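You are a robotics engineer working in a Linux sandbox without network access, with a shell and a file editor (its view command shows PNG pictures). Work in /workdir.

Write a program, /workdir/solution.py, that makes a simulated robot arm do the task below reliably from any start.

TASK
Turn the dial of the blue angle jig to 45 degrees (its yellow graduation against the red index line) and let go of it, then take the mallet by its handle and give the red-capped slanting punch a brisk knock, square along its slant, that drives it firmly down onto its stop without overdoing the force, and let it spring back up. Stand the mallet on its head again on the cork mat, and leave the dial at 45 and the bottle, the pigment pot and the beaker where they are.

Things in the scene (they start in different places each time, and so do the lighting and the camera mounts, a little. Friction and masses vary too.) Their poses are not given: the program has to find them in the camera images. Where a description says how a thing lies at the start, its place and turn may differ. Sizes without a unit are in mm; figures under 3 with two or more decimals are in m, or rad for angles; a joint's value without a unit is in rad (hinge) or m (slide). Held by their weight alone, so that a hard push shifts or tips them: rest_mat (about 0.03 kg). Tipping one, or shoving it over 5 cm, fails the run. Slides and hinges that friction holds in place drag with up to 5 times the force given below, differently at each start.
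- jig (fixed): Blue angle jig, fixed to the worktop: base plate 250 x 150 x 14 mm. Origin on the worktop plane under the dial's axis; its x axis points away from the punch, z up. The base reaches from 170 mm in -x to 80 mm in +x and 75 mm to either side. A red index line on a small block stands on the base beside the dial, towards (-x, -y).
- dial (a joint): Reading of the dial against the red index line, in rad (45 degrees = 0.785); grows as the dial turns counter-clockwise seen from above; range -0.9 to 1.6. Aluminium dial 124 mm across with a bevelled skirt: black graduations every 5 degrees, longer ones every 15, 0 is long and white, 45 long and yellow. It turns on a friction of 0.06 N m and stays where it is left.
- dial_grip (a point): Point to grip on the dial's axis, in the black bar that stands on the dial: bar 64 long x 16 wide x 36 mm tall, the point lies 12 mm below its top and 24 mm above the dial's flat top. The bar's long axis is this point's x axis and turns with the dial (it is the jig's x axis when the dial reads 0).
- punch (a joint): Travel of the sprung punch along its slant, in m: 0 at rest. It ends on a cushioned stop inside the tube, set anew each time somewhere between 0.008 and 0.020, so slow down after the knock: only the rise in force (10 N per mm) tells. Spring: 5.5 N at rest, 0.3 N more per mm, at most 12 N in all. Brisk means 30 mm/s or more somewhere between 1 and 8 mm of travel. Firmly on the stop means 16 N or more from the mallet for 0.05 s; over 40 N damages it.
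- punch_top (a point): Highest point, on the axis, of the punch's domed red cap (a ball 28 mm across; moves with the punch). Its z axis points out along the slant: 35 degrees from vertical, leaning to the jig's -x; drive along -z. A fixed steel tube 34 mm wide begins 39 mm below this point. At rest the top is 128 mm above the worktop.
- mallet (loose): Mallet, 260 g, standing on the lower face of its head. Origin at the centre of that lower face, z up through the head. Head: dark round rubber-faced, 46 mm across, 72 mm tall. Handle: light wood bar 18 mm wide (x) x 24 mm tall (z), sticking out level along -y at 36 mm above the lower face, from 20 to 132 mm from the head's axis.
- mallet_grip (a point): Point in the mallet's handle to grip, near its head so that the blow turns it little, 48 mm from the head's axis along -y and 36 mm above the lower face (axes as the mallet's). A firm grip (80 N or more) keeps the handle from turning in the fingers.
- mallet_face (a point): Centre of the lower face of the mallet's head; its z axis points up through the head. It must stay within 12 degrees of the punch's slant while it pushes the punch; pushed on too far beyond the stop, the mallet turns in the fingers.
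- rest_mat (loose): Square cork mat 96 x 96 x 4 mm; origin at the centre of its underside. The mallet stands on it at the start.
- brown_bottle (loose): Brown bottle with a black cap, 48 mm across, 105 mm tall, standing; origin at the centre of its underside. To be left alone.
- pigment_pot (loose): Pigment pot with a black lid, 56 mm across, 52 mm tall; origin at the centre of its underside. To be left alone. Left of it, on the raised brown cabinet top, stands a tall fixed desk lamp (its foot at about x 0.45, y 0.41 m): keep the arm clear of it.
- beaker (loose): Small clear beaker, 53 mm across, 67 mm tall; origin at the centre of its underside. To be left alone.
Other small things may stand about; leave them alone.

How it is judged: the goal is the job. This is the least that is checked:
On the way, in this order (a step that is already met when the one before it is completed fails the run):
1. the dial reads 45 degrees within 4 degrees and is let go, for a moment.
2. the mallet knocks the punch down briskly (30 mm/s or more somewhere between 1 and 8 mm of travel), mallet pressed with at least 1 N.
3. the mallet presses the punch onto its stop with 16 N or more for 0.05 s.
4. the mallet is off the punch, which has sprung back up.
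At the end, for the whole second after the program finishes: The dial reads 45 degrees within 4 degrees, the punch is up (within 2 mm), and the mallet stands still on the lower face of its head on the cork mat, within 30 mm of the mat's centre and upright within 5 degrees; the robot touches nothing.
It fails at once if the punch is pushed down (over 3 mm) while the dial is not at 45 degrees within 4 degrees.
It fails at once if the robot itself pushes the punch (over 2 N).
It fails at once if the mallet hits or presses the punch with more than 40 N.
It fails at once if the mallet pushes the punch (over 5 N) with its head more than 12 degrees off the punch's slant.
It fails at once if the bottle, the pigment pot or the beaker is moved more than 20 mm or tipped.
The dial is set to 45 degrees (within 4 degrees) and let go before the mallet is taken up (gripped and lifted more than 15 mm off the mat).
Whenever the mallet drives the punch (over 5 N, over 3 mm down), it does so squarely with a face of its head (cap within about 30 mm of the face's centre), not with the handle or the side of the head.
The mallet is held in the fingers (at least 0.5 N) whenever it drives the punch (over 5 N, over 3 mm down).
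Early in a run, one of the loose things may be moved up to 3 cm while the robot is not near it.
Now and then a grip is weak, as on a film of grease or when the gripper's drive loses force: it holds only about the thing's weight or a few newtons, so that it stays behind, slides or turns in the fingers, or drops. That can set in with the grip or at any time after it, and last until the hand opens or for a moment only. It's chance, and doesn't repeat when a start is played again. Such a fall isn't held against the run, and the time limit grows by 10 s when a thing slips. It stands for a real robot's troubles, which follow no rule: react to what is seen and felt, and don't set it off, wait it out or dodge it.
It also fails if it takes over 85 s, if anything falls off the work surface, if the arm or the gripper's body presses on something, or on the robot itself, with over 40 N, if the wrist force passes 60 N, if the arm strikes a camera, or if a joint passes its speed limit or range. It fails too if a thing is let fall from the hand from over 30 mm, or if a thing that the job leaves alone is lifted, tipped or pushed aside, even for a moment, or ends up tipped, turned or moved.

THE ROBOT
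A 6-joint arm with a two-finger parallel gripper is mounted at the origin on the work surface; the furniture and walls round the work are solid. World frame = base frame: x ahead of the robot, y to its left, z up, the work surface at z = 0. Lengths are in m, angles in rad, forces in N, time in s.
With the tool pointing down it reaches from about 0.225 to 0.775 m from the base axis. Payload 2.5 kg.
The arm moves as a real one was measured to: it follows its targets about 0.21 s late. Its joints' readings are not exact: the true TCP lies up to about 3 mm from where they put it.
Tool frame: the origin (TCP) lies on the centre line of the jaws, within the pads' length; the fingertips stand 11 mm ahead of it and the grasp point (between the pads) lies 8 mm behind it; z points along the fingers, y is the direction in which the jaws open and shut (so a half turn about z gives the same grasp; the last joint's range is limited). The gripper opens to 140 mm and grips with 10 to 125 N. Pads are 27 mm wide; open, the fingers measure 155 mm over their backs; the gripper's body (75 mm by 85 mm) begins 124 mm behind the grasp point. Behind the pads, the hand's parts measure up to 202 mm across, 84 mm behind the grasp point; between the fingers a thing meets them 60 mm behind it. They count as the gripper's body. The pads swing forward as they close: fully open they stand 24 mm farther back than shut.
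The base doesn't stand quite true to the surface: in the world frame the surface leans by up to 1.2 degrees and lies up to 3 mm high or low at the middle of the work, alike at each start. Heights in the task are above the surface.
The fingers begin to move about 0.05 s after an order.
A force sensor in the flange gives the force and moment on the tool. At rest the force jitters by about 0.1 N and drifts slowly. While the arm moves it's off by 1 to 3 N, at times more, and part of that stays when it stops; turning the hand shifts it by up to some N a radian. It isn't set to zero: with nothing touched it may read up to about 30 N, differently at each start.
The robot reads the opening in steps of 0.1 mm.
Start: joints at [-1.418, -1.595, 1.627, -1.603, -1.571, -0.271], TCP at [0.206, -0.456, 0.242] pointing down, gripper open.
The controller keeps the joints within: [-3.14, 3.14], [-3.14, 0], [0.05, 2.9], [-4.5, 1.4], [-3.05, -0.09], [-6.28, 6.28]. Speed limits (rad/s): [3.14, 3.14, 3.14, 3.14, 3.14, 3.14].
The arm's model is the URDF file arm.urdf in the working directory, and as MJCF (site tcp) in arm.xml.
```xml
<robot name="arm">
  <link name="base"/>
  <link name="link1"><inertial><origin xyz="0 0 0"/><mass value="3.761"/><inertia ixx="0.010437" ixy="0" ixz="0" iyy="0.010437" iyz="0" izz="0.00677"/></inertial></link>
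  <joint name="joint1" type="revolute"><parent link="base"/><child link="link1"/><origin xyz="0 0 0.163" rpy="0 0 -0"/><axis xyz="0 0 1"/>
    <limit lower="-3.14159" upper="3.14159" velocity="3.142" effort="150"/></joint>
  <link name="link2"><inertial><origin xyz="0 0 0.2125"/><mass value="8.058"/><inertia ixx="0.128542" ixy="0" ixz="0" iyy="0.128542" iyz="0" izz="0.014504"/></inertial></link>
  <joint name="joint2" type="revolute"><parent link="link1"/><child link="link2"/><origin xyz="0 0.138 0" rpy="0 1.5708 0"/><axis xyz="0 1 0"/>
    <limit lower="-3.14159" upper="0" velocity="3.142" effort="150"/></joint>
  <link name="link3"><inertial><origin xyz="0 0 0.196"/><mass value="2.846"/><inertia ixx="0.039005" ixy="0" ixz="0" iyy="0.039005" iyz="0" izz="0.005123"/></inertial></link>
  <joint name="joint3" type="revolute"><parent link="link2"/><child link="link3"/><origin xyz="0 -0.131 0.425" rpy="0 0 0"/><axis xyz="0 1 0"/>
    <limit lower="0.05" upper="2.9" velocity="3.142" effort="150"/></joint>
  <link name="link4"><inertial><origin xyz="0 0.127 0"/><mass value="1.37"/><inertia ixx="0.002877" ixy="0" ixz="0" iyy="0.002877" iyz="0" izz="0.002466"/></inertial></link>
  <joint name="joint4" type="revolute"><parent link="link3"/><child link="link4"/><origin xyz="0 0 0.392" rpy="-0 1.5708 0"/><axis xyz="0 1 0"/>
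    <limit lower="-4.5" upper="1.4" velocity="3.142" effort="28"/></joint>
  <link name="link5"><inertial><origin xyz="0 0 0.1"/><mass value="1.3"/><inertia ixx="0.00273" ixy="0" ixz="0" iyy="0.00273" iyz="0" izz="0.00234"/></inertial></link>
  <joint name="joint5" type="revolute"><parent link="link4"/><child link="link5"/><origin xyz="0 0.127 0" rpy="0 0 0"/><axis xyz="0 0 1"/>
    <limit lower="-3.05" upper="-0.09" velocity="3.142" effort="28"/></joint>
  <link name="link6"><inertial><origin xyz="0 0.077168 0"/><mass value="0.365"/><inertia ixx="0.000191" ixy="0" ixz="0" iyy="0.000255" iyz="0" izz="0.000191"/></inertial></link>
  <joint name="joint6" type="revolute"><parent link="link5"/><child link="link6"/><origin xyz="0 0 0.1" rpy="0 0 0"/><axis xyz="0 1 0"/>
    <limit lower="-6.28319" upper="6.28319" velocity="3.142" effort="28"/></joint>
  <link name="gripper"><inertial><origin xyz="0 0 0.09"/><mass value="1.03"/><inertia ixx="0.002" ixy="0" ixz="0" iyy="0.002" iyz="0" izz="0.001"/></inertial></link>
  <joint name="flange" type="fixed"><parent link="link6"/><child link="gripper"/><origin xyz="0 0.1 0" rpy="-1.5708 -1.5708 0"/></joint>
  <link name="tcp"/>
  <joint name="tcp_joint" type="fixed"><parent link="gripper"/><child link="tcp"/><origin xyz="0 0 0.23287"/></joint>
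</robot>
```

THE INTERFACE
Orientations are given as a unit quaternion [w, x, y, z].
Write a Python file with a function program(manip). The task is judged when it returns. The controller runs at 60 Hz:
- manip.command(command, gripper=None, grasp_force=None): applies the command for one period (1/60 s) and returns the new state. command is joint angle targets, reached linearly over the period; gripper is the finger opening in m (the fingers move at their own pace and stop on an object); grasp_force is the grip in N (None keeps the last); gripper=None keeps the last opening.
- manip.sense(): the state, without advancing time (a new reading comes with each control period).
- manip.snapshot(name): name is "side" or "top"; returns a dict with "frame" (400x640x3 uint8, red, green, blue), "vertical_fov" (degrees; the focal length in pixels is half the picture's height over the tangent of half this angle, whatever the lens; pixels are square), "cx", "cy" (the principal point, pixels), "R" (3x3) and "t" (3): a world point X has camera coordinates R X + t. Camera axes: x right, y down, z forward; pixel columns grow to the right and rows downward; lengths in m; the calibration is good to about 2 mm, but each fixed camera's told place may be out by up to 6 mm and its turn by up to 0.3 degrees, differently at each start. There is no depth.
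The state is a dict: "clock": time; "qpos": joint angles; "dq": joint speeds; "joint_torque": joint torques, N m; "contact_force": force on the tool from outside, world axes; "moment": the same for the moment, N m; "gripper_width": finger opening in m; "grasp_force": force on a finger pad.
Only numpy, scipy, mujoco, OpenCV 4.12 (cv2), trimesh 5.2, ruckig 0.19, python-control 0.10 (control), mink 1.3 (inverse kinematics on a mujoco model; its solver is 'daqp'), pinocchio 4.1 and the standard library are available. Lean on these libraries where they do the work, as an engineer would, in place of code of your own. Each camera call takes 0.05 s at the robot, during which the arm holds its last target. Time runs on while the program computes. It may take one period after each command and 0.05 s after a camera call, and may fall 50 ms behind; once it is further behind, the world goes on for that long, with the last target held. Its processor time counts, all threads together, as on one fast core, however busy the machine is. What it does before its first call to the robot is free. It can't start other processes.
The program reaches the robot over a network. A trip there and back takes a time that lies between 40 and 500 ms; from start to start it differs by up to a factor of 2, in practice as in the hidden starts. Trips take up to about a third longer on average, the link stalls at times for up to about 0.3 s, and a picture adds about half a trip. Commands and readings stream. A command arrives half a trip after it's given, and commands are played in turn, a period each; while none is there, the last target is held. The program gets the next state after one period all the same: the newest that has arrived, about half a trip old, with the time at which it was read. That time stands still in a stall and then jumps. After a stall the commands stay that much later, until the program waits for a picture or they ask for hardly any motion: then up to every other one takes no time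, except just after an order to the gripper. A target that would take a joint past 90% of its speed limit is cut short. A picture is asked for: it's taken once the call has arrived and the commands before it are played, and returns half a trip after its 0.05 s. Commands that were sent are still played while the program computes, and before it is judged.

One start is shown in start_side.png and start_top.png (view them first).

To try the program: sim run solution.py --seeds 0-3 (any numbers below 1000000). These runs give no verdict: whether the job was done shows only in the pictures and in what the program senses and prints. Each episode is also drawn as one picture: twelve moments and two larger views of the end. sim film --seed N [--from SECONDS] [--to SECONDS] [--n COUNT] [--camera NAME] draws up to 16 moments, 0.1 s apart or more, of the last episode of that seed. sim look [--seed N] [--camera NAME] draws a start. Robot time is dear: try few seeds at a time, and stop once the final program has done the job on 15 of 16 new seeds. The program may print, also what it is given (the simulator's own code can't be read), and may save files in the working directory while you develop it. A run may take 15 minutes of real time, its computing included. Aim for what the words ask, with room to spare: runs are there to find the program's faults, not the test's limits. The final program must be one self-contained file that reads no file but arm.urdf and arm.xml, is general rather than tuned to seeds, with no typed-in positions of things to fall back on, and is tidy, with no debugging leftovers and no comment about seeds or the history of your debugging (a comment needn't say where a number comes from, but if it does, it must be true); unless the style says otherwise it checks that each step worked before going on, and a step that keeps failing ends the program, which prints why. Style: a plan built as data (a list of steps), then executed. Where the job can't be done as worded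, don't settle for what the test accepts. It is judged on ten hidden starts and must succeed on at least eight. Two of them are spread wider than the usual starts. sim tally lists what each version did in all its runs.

View /workdir/start_side.png

View /workdir/start_top.png

```bash
cd /workdir; ls -la; cat arm.xml; sim --help; nproc; python -V
```

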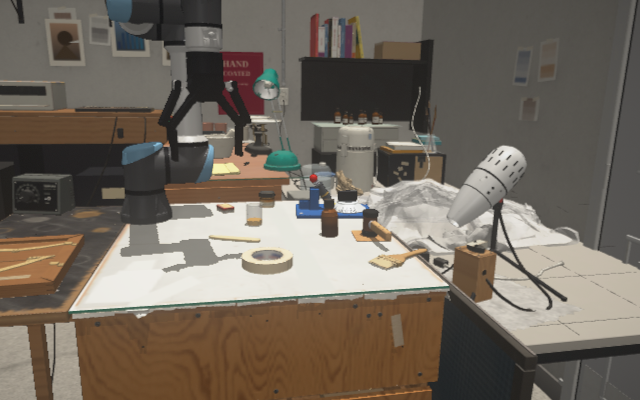

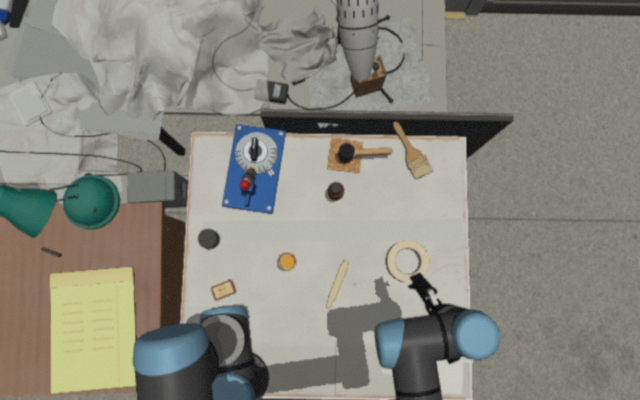

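```text
total 668
drwxr-xr-x  3 agent agent   4096 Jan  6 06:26 .
drwxr-xr-x 23 root  root    4096 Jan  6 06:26 ..
-rw-r--r--  1 agent agent   2854 Jan  1  1970 arm.urdf
-rw-r--r--  1 agent agent   1910 Jan  1  1970 arm.xml
drwxr-xr-x  2 agent agent   4096 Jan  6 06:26 pics
-rw-r--r--  1 agent agent 286775 Jan  1  1970 start_side.png
-rw-r--r--  1 agent agent 369853 Jan  1  1970 start_top.png
<mujoco model="arm">
  <compiler angle="radian" eulerseq="XYZ"/>
  <worldbody>
    <body name="link1" pos="0 0 0.163" euler="0 0 -0">
      <joint name="joint1" axis="0 0 1" range="-3.14159 3.14159" armature="2.92"/>
      <inertial pos="0 0 0" mass="3.761" fullinertia="0.010437 0.010437 0.00677 0 0 0"/>
      <body name="link2" pos="0 0.138 0" euler="0 1.5708 0">
        <joint name="joint2" axis="0 1 0" range="-3.14159 0" armature="2.93"/>
        <inertial pos="0 0 0.2125" mass="8.058" fullinertia="0.128542 0.128542 0.014504 0 0 0"/>
        <body name="link3" pos="0 -0.131 0.425" euler="0 0 0">
          <joint name="joint3" axis="0 1 0" range="0.05 2.9" armature="2.59"/>
          <inertial pos="0 0 0.196" mass="2.846" fullinertia="0.039005 0.039005 0.005123 0 0 0"/>
          <body name="link4" pos="0 0 0.392" euler="-0 1.5708 0">
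            <joint name="joint4" axis="0 1 0" range="-4.5 1.4" armature="0.304"/>
            <inertial pos="0 0.127 0" mass="1.37" fullinertia="0.002877 0.002877 0.002466 0 0 0"/>
            <body name="link5" pos="0 0.127 0" euler="0 0 0">
              <joint name="joint5" axis="0 0 1" range="-3.05 -0.09" armature="0.299"/>
              <inertial pos="0 0 0.1" mass="1.3" fullinertia="0.00273 0.00273 0.00234 0 0 0"/>
              <body name="link6" pos="0 0 0.1" euler="0 0 0">
                <joint name="joint6" axis="0 1 0" range="-6.28319 6.28319" armature="0.292"/>
                <inertial pos="0 0.077168 0" mass="0.365" fullinertia="0.000191 0.000255 0.000191 0 0 0"/>
                <body name="gripper" pos="0 0.1 0" euler="-1.5708 -1.5708 0">
                  <inertial pos="0 0 0.090" mass="1.03" diaginertia="0.002 0.002 0.001"/>
                  <site name="tcp" pos="0 0 0.23287"/>
                </body>
              </body>
            </body>
          </body>
        </body>
      </body>
    </body>
  </worldbody>
</mujoco>usage: sim [-h] {run,look,film,tally} ...

positional arguments:
  {run,look,film,tally}

options:
  -h, --help            show this help message and exit
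4
Python 3.13.15
```

```bash
cd /workdir; for c in run look film tally; do sim $c --help; done; ls pics
python -c "
import cv2
a=cv2.imread('start_top.png');b=cv2.imread('start_side.png')
cv2.imwrite('/tmp/a.png',cv2.resize(a[105:235,200:440],None,fx=6,fy=6,interpolation=cv2.INTER_CUBIC))
cv2.imwrite('/tmp/b.png',cv2.resize(b[150:270,240:440],None,fx=7,fy=7,interpolation=cv2.INTER_CUBIC))"
```

View /tmp/a.png

View /tmp/b.png

```text
usage: sim run [-h] [--seeds SEEDS] [--film] program

positional arguments:
  program

options:
  -h, --help     show this help message and exit
  --seeds SEEDS
  --film
usage: sim look [-h] [--seed SEED] [--camera CAMERA]

options:
  -h, --help       show this help message and exit
  --seed SEED
  --camera CAMERA
usage: sim film [-h] [--seed SEED] [--from START] [--to STOP] [--n N]
                [--camera CAMERA]

options:
  -h, --help       show this help message and exit
  --seed SEED
  --from START
  --to STOP
  --n N
  --camera CAMERA
usage: sim tally [-h] [program]

positional arguments:
  program

options:
  -h, --help  show this help message and exit
```

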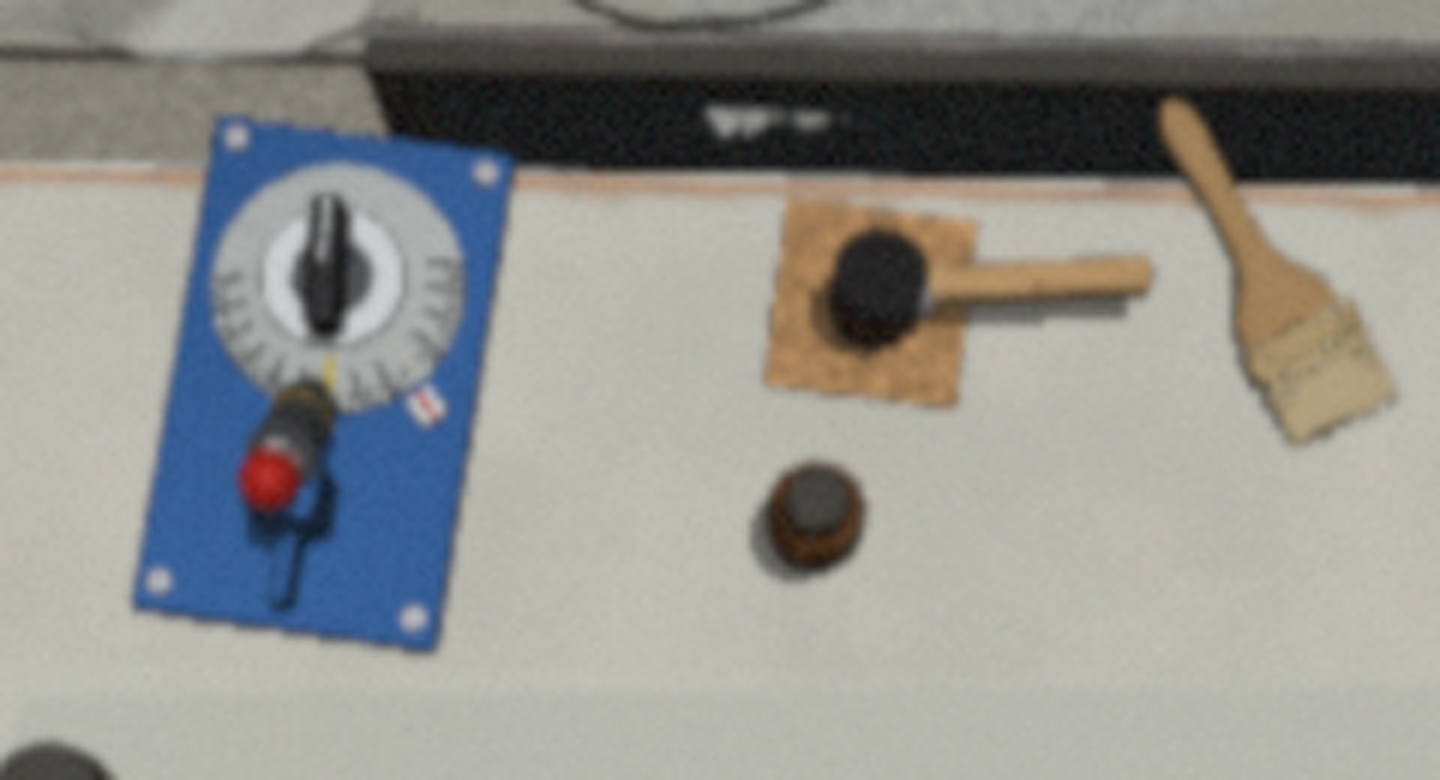

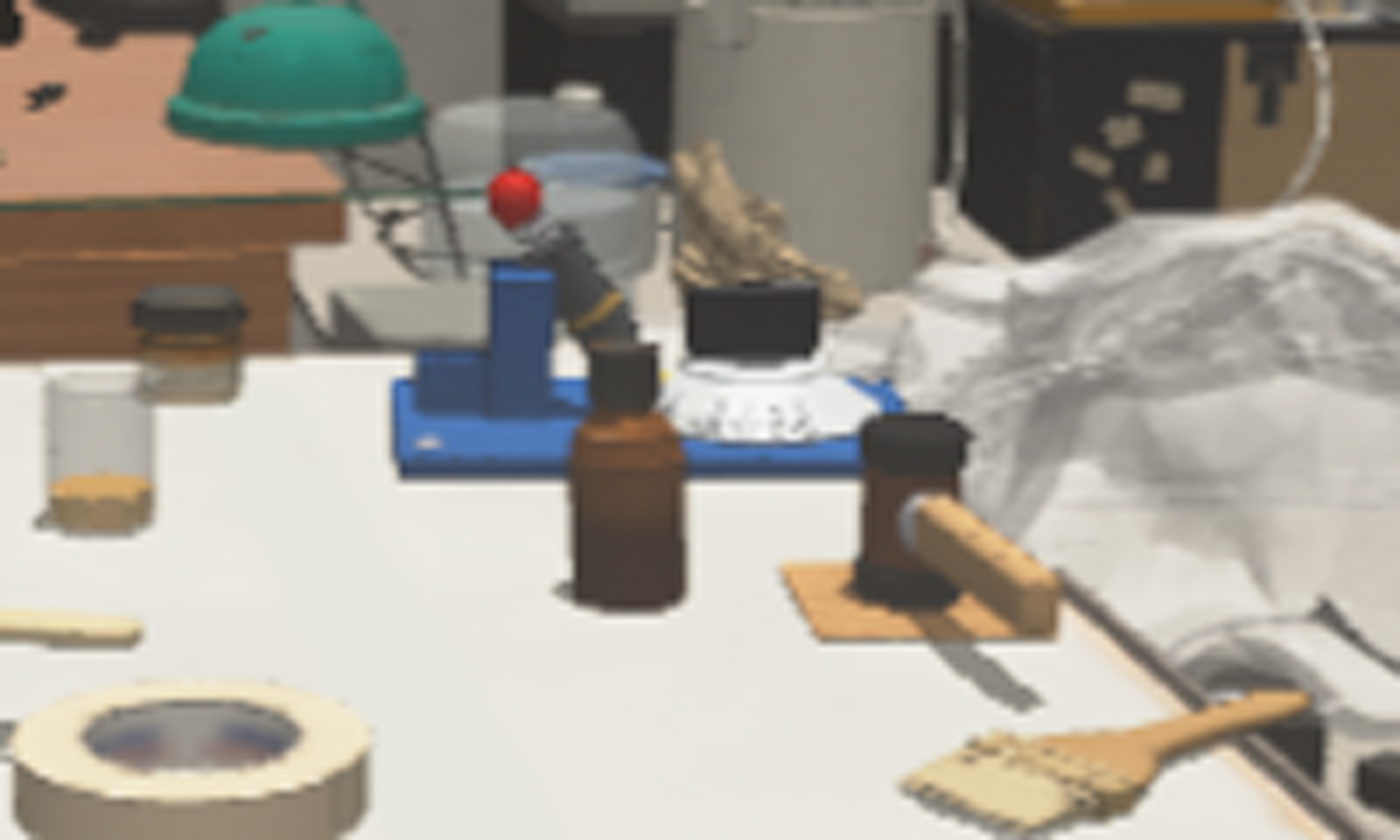

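```bash
cd /workdir; mkdir -p dev data; cat > dev/cap.py <<'E'
import pickle,time,os,numpy as np
def program(manip):
    s=manip.sense(); out={'s':s}
    for n in ('top','side'):
        out[n]=manip.snapshot(n); print(n,manip.sense()['clock'])
    out['top2']=manip.snapshot('top')
    k=len([f for f in os.listdir('data') if f.startswith('cap')])
    name='data/cap_%d.pkl'%time.time_ns()
    pickle.dump(out,open(name,'wb'))
    print(name,s)
    for n in ('top','side'):
        c=out[n]; print(n,c['vertical_fov'],c['cx'],c['cy'],-np.array(c['R']).T@c['t'],np.round(c['R'],3).tolist())
E
time sim run dev/cap.py --seeds 0-11; ls data pics
```

```text
seed 0: ran (2.23 s)
  peaks (forces smoothed over 0.04 s; joint_speed as a share of its limit): {'wrist_N': 0.02, 'joint_speed': 0.0}
  printed:
    top 0.2167
    side 0.5333
    data/cap_1799216833835504996.pkl {'clock': 0.0, 'qpos': array([-1.418316, -1.594512,  1.627236, -1.603488, -1.5708  , -0.271344]), 'dq': array([ 1.26704368e-03, -8.38274261e-04, -2.56095578e-03, -9.37845846e-04,
           -1.77619812e-03, -3.97341575e-05]), 'joint_torque': array([ 2.73226275e-01, -2.29559573e+01, -2.36971139e+01, -2.64582404e+00,
            5.35801272e-03,  5.56788950e-03]), 'contact_force': array([  4.48829532,   8.37213823, -14.0071049 ]), 'moment': array([ 0.26759599, -0.0216103 ,  0.07378756]), 'grasp_force': 0.0, 'gripper_width': 0.139995}
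    top 44.40685011142132 320.43519615109653 197.80213668968545 [ 0.30238974 -0.17133039  1.39839569] [[0.003, -1.0, 0.009], [-0.989, -0.004, -0.148], [0.148, -0.008, -0.989]]
    side 44.70493625326917 319.03264268543103 197.29851077971523 [ 0.23311284 -1.53638845  0.42231672] [[0.982, -0.189, -0.027], [-0.07, -0.221, -0.973], [0.178, 0.957, -0.231]]
seed 1: ran (2.28 s)
  peaks (forces smoothed over 0.04 s; joint_speed as a share of its limit): {'wrist_N': 0.02, 'joint_speed': 0.0}
  printed:
    top 0.2333
    side 0.5333
    data/cap_1799216833697644106.pkl {'clock': 0.0, 'qpos': array([-1.418292, -1.594488,  1.6272  , -1.603512, -1.570788, -0.271284]), 'dq': array([-5.29517512e-04,  4.28176079e-04, -2.17778025e-03,  3.52828060e-05,
            3.22307088e-03,  2.22711349e-03]), 'joint_torque': array([ 2.76218709e-01, -2.29740525e+01, -2.36902841e+01, -2.64377473e+00,
            2.06067916e-02,  1.28985350e-02]), 'contact_force': array([ 1.17647522, -8.16276271, -3.61681467]), 'moment': array([0.02737745, 0.00801483, 0.00492284]), 'grasp_force': 0.0, 'gripper_width': 0.139995}
    top 44.40685011142132 320.43519615109653 197.80213668968545 [ 0.30213746 -0.18205118  1.39398615] [[-0.019, -1.0, 0.011], [-0.992, 0.018, -0.124], [0.124, -0.013, -0.992]]
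    side 44.70493625326917 319.03264268543103 197.29851077971523 [ 0.25084348 -1.53123983  0.44537163] [[0.984, -0.177, -0.016], [-0.061, -0.255, -0.965], [0.167, 0.951, -0.262]]
seed 2: ran (2.53 s)
  peaks (forces smoothed over 0.04 s; joint_speed as a share of its limit): {'wrist_N': 0.02, 'joint_speed': 0.0}
  printed:
    top 0.2917
    side 0.7083
    data/cap_1799216833458160753.pkl {'clock': 0.0, 'qpos': array([-1.418268, -1.594488,  1.627224, -1.6035  , -1.570824, -0.271272]), 'dq': array([-0.00085349, -0.00119387,  0.00169282,  0.00108076,  0.00196423,
           -0.00195004]), 'joint_torque': array([ 2.73275848e-01, -2.29862163e+01, -2.36976531e+01, -2.64609913e+00,
            6.61014203e-03, -9.89197557e-03]), 'contact_force': array([ -0.33785236,  -2.96141128, -12.06878334]), 'moment': array([ 0.08265595, -0.17641616,  0.04228716]), 'grasp_force': 0.0, 'gripper_width': 0.139995}
    top 44.40685011142132 320.43519615109653 197.80213668968545 [ 0.28859497 -0.18937928  1.42299299] [[-0.029, -1.0, -0.0], [-0.989, 0.029, -0.144], [0.144, -0.004, -0.99]]
    side 44.70493625326917 319.03264268543103 197.29851077971523 [ 0.25589105 -1.53632583  0.44046064] [[0.984, -0.179, -0.022], [-0.062, -0.223, -0.973], [0.17, 0.958, -0.231]]
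seed 3: ran (2.52 s)
  peaks (forces smoothed over 0.04 s; joint_speed as a share of its limit): {'wrist_N': 0.02, 'joint_speed': 0.0}
  printed:
    top 0.275
    side 0.6667
    data/cap_1799216834294752215.pkl {'clock': 0.0, 'qpos': array([-1.418292, -1.594488,  1.6272  , -1.6035  , -1.570764, -0.271296]), 'dq': array([-0.00128134,  0.00126826,  0.00032504,  0.00159792, -0.00012319,
           -0.00133994]), 'joint_torque': array([ 2.61726269e-01, -2.30066527e+01, -2.37007619e+01, -2.63061764e+00,
            1.31218971e-02, -1.93075447e-03]), 'contact_force': array([4.00683418, 0.11170792, 0.62384653]), 'moment': array([-0.01076723, -0.05109999,  0.03810898]), 'grasp_force': 0.0, 'gripper_width': 0.139995}
    top 44.40685011142132 320.43519615109653 197.80213668968545 [ 0.30381237 -0.18984023  1.4178152 ] [[-0.012, -1.0, 0.002], [-0.991, 0.012, -0.131], [0.131, -0.004, -0.991]]
    side 44.70493625326917 319.03264268543103 197.29851077971523 [ 0.23282301 -1.53880443  0.43732178] [[0.983, -0.184, 0.024], [-0.024, -0.25, -0.968], [0.184, 0.951, -0.25]]
seed 4: ran (2.53 s)
  peaks (forces smoothed over 0.04 s; joint_speed as a share of its limit): {'wrist_N': 0.02, 'joint_speed': 0.0}
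  printed:
    top 0.3167
    side 0.675
    data/cap_1799216846667246943.pkl {'clock': 0.0, 'qpos': array([-1.418292, -1.594488,  1.627212, -1.603476, -1.570788, -0.271308]), 'dq': array([-0.00031604,  0.0005854 , -0.00069823, -0.00101625, -0.00080905,
            0.00057825]), 'joint_torque': array([ 2.70869295e-01, -2.29969231e+01, -2.37008238e+01, -2.64062684e+00,
           -5.73077042e-03, -7.50315428e-03]), 'contact_force': array([-10.11706429,  -0.96244566,  -2.99342448]), 'moment': array([-0.04506602,  0.27514131,  0.07844676]), 'grasp_force': 0.0, 'gripper_width': 0.139995}
    top 44.40685011142132 320.43519615109653 197.80213668968545 [ 0.3043057  -0.18386756  1.39058217] [[-0.033, -0.999, 0.011], [-0.988, 0.031, -0.151], [0.15, -0.016, -0.989]]
    side 44.70493625326917 319.03264268543103 197.29851077971523 [ 0.23986441 -1.52996541  0.4459955 ] [[0.982, -0.186, 0.017], [-0.029, -0.24, -0.97], [0.184, 0.953, -0.241]]
seed 5: ran (2.66 s)
  peaks (forces smoothed over 0.04 s; joint_speed as a share of its limit): {'wrist_N': 0.02, 'joint_speed': 0.0}
  printed:
    top 0.4667
    side 0.8417
    data/cap_1799216847184000406.pkl {'clock': 0.0, 'qpos': array([-1.41828 , -1.594512,  1.627212, -1.603536, -1.570788, -0.271332]), 'dq': array([ 6.73850643e-04,  2.71204948e-03, -1.22585913e-03, -2.17537441e-03,
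            1.19073710e-03, -8.05820277e-05]), 'joint_torque': array([ 2.72234247e-01, -2.30222144e+01, -2.37146454e+01, -2.63426661e+00,
           -9.43443931e-03,  6.47259600e-03]), 'contact_force': array([ 1.81000483, -9.80880813, -1.95618253]), 'moment': array([-0.68251957, -0.07489233, -0.26583694]), 'grasp_force': 0.0, 'gripper_width': 0.139995}
    top 44.40685011142132 320.43519615109653 197.80213668968545 [ 0.2789178  -0.18347875  1.42075186] [[-0.02, -1.0, 0.008], [-0.988, 0.018, -0.156], [0.156, -0.011, -0.988]]
    side 44.70493625326917 319.03264268543103 197.29851077971523 [ 0.26170876 -1.54152969  0.43125141] [[0.986, -0.162, -0.025], [-0.062, -0.228, -0.972], [0.152, 0.96, -0.235]]
seed 6: ran (2.08 s)
  peaks (forces smoothed over 0.04 s; joint_speed as a share of its limit): {'wrist_N': 0.02, 'joint_speed': 0.0}
  printed:
    top 0.175
    side 0.45
    data/cap_1799216846426473237.pkl {'clock': 0.0, 'qpos': array([-1.418316, -1.594512,  1.6272  , -1.603512, -1.570824, -0.271272]), 'dq': array([-0.00143655,  0.0022101 ,  0.00023212, -0.00122138, -0.00044227,
            0.00077207]), 'joint_torque': array([ 2.66578304e-01, -2.29983796e+01, -2.36985662e+01, -2.62769514e+00,
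            1.98166081e-02,  6.21865638e-03]), 'contact_force': array([-4.26521563, 11.22195458,  1.22817782]), 'moment': array([ 0.34186977,  0.16096892, -0.34840401]), 'grasp_force': 0.0, 'gripper_width': 0.139995}
    top 44.40685011142132 320.43519615109653 197.80213668968545 [ 0.28670386 -0.20219604  1.42172718] [[0.024, -1.0, 0.005], [-0.99, -0.024, -0.141], [0.141, -0.002, -0.99]]
    side 44.70493625326917 319.03264268543103 197.29851077971523 [ 0.23611609 -1.54128449  0.44655129] [[0.983, -0.181, 0.001], [-0.044, -0.244, -0.969], [0.176, 0.953, -0.248]]
seed 7: ran (2.16 s)
  peaks (forces smoothed over 0.04 s; joint_speed as a share of its limit): {'wrist_N': 0.02, 'joint_speed': 0.0}
  printed:
    top 0.1917
    side 0.4833
    data/cap_1799216849930965966.pkl {'clock': 0.0, 'qpos': array([-1.418316, -1.594488,  1.6272  , -1.603536, -1.570788, -0.27132 ]), 'dq': array([-1.06807859e-03,  6.83427234e-05,  1.77993229e-04,  3.77377048e-04,
            2.54425615e-03, -1.54146423e-03]), 'joint_torque': array([ 2.70510980e-01, -2.29828214e+01, -2.37097509e+01, -2.61453505e+00,
           -3.96345314e-03, -1.91424215e-02]), 'contact_force': array([ 2.3743759 , -7.86620991,  0.84078058]), 'moment': array([-0.17716037, -0.06759029, -0.08865287]), 'grasp_force': 0.0, 'gripper_width': 0.139995}
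    top 44.40685011142132 320.43519615109653 197.80213668968545 [ 0.30343618 -0.17314805  1.3906384 ] [[-0.015, -0.999, 0.032], [-0.991, 0.011, -0.132], [0.131, -0.034, -0.991]]
    side 44.70493625326917 319.03264268543103 197.29851077971523 [ 0.23487609 -1.55544283  0.41669186] [[0.985, -0.173, 0.016], [-0.023, -0.221, -0.975], [0.172, 0.96, -0.222]]
seed 8: ran (2.26 s)
  peaks (forces smoothed over 0.04 s; joint_speed as a share of its limit): {'wrist_N': 0.02, 'joint_speed': 0.0}
  printed:
    top 0.25
    side 0.55
    data/cap_1799216855117678315.pkl {'clock': 0.0, 'qpos': array([-1.418292, -1.5945  ,  1.627164, -1.603488, -1.570776, -0.271272]), 'dq': array([-0.00093004,  0.00081189,  0.00016401,  0.00017874,  0.00044225,
            0.00059406]), 'joint_torque': array([ 2.68436884e-01, -2.30094769e+01, -2.37212351e+01, -2.61495420e+00,
           -7.43987350e-03, -4.80218796e-03]), 'contact_force': array([-0.23317504,  0.24443187,  7.1727401 ]), 'moment': array([ 0.11506352, -0.02158389,  0.006529  ]), 'grasp_force': 0.0, 'gripper_width': 0.139995}
    top 44.40685011142132 320.43519615109653 197.80213668968545 [ 0.27773711 -0.17708085  1.41257179] [[-0.029, -0.999, 0.017], [-0.987, 0.026, -0.16], [0.159, -0.021, -0.987]]
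    side 44.70493625326917 319.03264268543103 197.29851077971523 [ 0.26171996 -1.52817309  0.43907544] [[0.982, -0.188, -0.023], [-0.07, -0.248, -0.966], [0.176, 0.95, -0.257]]
seed 9: ran (2.1 s)
  peaks (forces smoothed over 0.04 s; joint_speed as a share of its limit): {'wrist_N': 0.02, 'joint_speed': 0.0}
  printed:
    top 0.1917
    side 0.4667
    data/cap_1799216855785214382.pkl {'clock': 0.0, 'qpos': array([-1.418268, -1.594524,  1.627248, -1.603452, -1.570824, -0.271284]), 'dq': array([-1.88784295e-03, -8.51988518e-04, -7.24501579e-04, -1.98666164e-05,
            8.34169597e-04, -1.28168030e-03]), 'joint_torque': array([ 2.61775854e-01, -2.29893858e+01, -2.36971394e+01, -2.65301683e+00,
           -6.94875129e-03,  1.81406081e-02]), 'contact_force': array([-4.33937477, -2.88877189, -6.05319685]), 'moment': array([-0.08970152,  0.00165274,  0.05865699]), 'grasp_force': 0.0, 'gripper_width': 0.139995}
    top 44.40685011142132 320.43519615109653 197.80213668968545 [ 0.27650166 -0.18828724  1.418046  ] [[0.01, -1.0, -0.005], [-0.987, -0.009, -0.159], [0.159, 0.007, -0.987]]
    side 44.70493625326917 319.03264268543103 197.29851077971523 [ 0.25193247 -1.55607636  0.42925132] [[0.985, -0.171, 0.011], [-0.03, -0.232, -0.972], [0.169, 0.958, -0.234]]
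seed 10: ran (2.14 s)
  peaks (forces smoothed over 0.04 s; joint_speed as a share of its limit): {'wrist_N': 0.02, 'joint_speed': 0.0}
  printed:
    top 0.225
    side 0.4917
    data/cap_1799216855656485516.pkl {'clock': 0.0, 'qpos': array([-1.418292, -1.594464,  1.627212, -1.603476, -1.570788, -0.27132 ]), 'dq': array([ 8.10835545e-04,  7.39357527e-04,  1.65318207e-03, -7.32045072e-04,
            1.03891350e-03,  8.52446116e-05]), 'joint_torque': array([ 2.62182285e-01, -2.30025983e+01, -2.37111091e+01, -2.62826560e+00,
            2.43445200e-02,  6.05078132e-04]), 'contact_force': array([ 2.93684448, 14.61420384,  8.51602474]), 'moment': array([-0.21130138,  0.35598437, -0.5281996 ]), 'grasp_force': 0.0, 'gripper_width': 0.139995}
    top 44.40685011142132 320.43519615109653 197.80213668968545 [ 0.29155353 -0.18717659  1.42445544] [[-0.029, -0.999, 0.017], [-0.99, 0.026, -0.142], [0.141, -0.021, -0.99]]
    side 44.70493625326917 319.03264268543103 197.29851077971523 [ 0.24771999 -1.51613936  0.42193392] [[0.986, -0.164, 0.021], [-0.017, -0.227, -0.974], [0.165, 0.96, -0.227]]
seed 11: ran (2.09 s)
  peaks (forces smoothed over 0.04 s; joint_speed as a share of its limit): {'wrist_N': 0.02, 'joint_speed': 0.0}
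  printed:
    top 0.1917
    side 0.4417
    data/cap_1799216859041140976.pkl {'clock': 0.0, 'qpos': array([-1.418268, -1.5945  ,  1.627176, -1.60356 , -1.570788, -0.271272]), 'dq': array([ 1.03939986e-03, -7.19311883e-04, -2.27884833e-03, -2.04911904e-03,
            4.07115387e-06, -6.28583350e-04]), 'joint_torque': array([ 2.60874661e-01, -2.30033199e+01, -2.37194834e+01, -2.61636847e+00,
            1.21110482e-02, -2.91286054e-02]), 'contact_force': array([-6.59638771,  4.28134222, -5.13373338]), 'moment': array([ 0.0304184 ,  0.00257954, -0.0311587 ]), 'grasp_force': 0.0, 'gripper_width': 0.139995}
    top 44.40685011142132 320.43519615109653 197.80213668968545 [ 0.2796519  -0.18515127  1.39208221] [[0.01, -1.0, 0.007], [-0.986, -0.011, -0.165], [0.166, -0.006, -0.986]]
    side 44.70493625326917 319.03264268543103 197.29851077971523 [ 0.23840966 -1.53904467  0.42734719] [[0.985, -0.173, 0.012], [-0.027, -0.219, -0.975], [0.171, 0.96, -0.22]]
12 run
data:
cap_1799216833458160753.pkl
cap_1799216833697644106.pkl
cap_1799216833835504996.pkl
cap_1799216834294752215.pkl
cap_1799216846426473237.pkl
cap_1799216846667246943.pkl
cap_1799216847184000406.pkl
cap_1799216849930965966.pkl
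cap_1799216855117678315.pkl
cap_1799216855656485516.pkl
cap_1799216855785214382.pkl
cap_1799216859041140976.pkl

pics:

real	0m43.451s
user	0m0.035s
sys	0m0.004s
```

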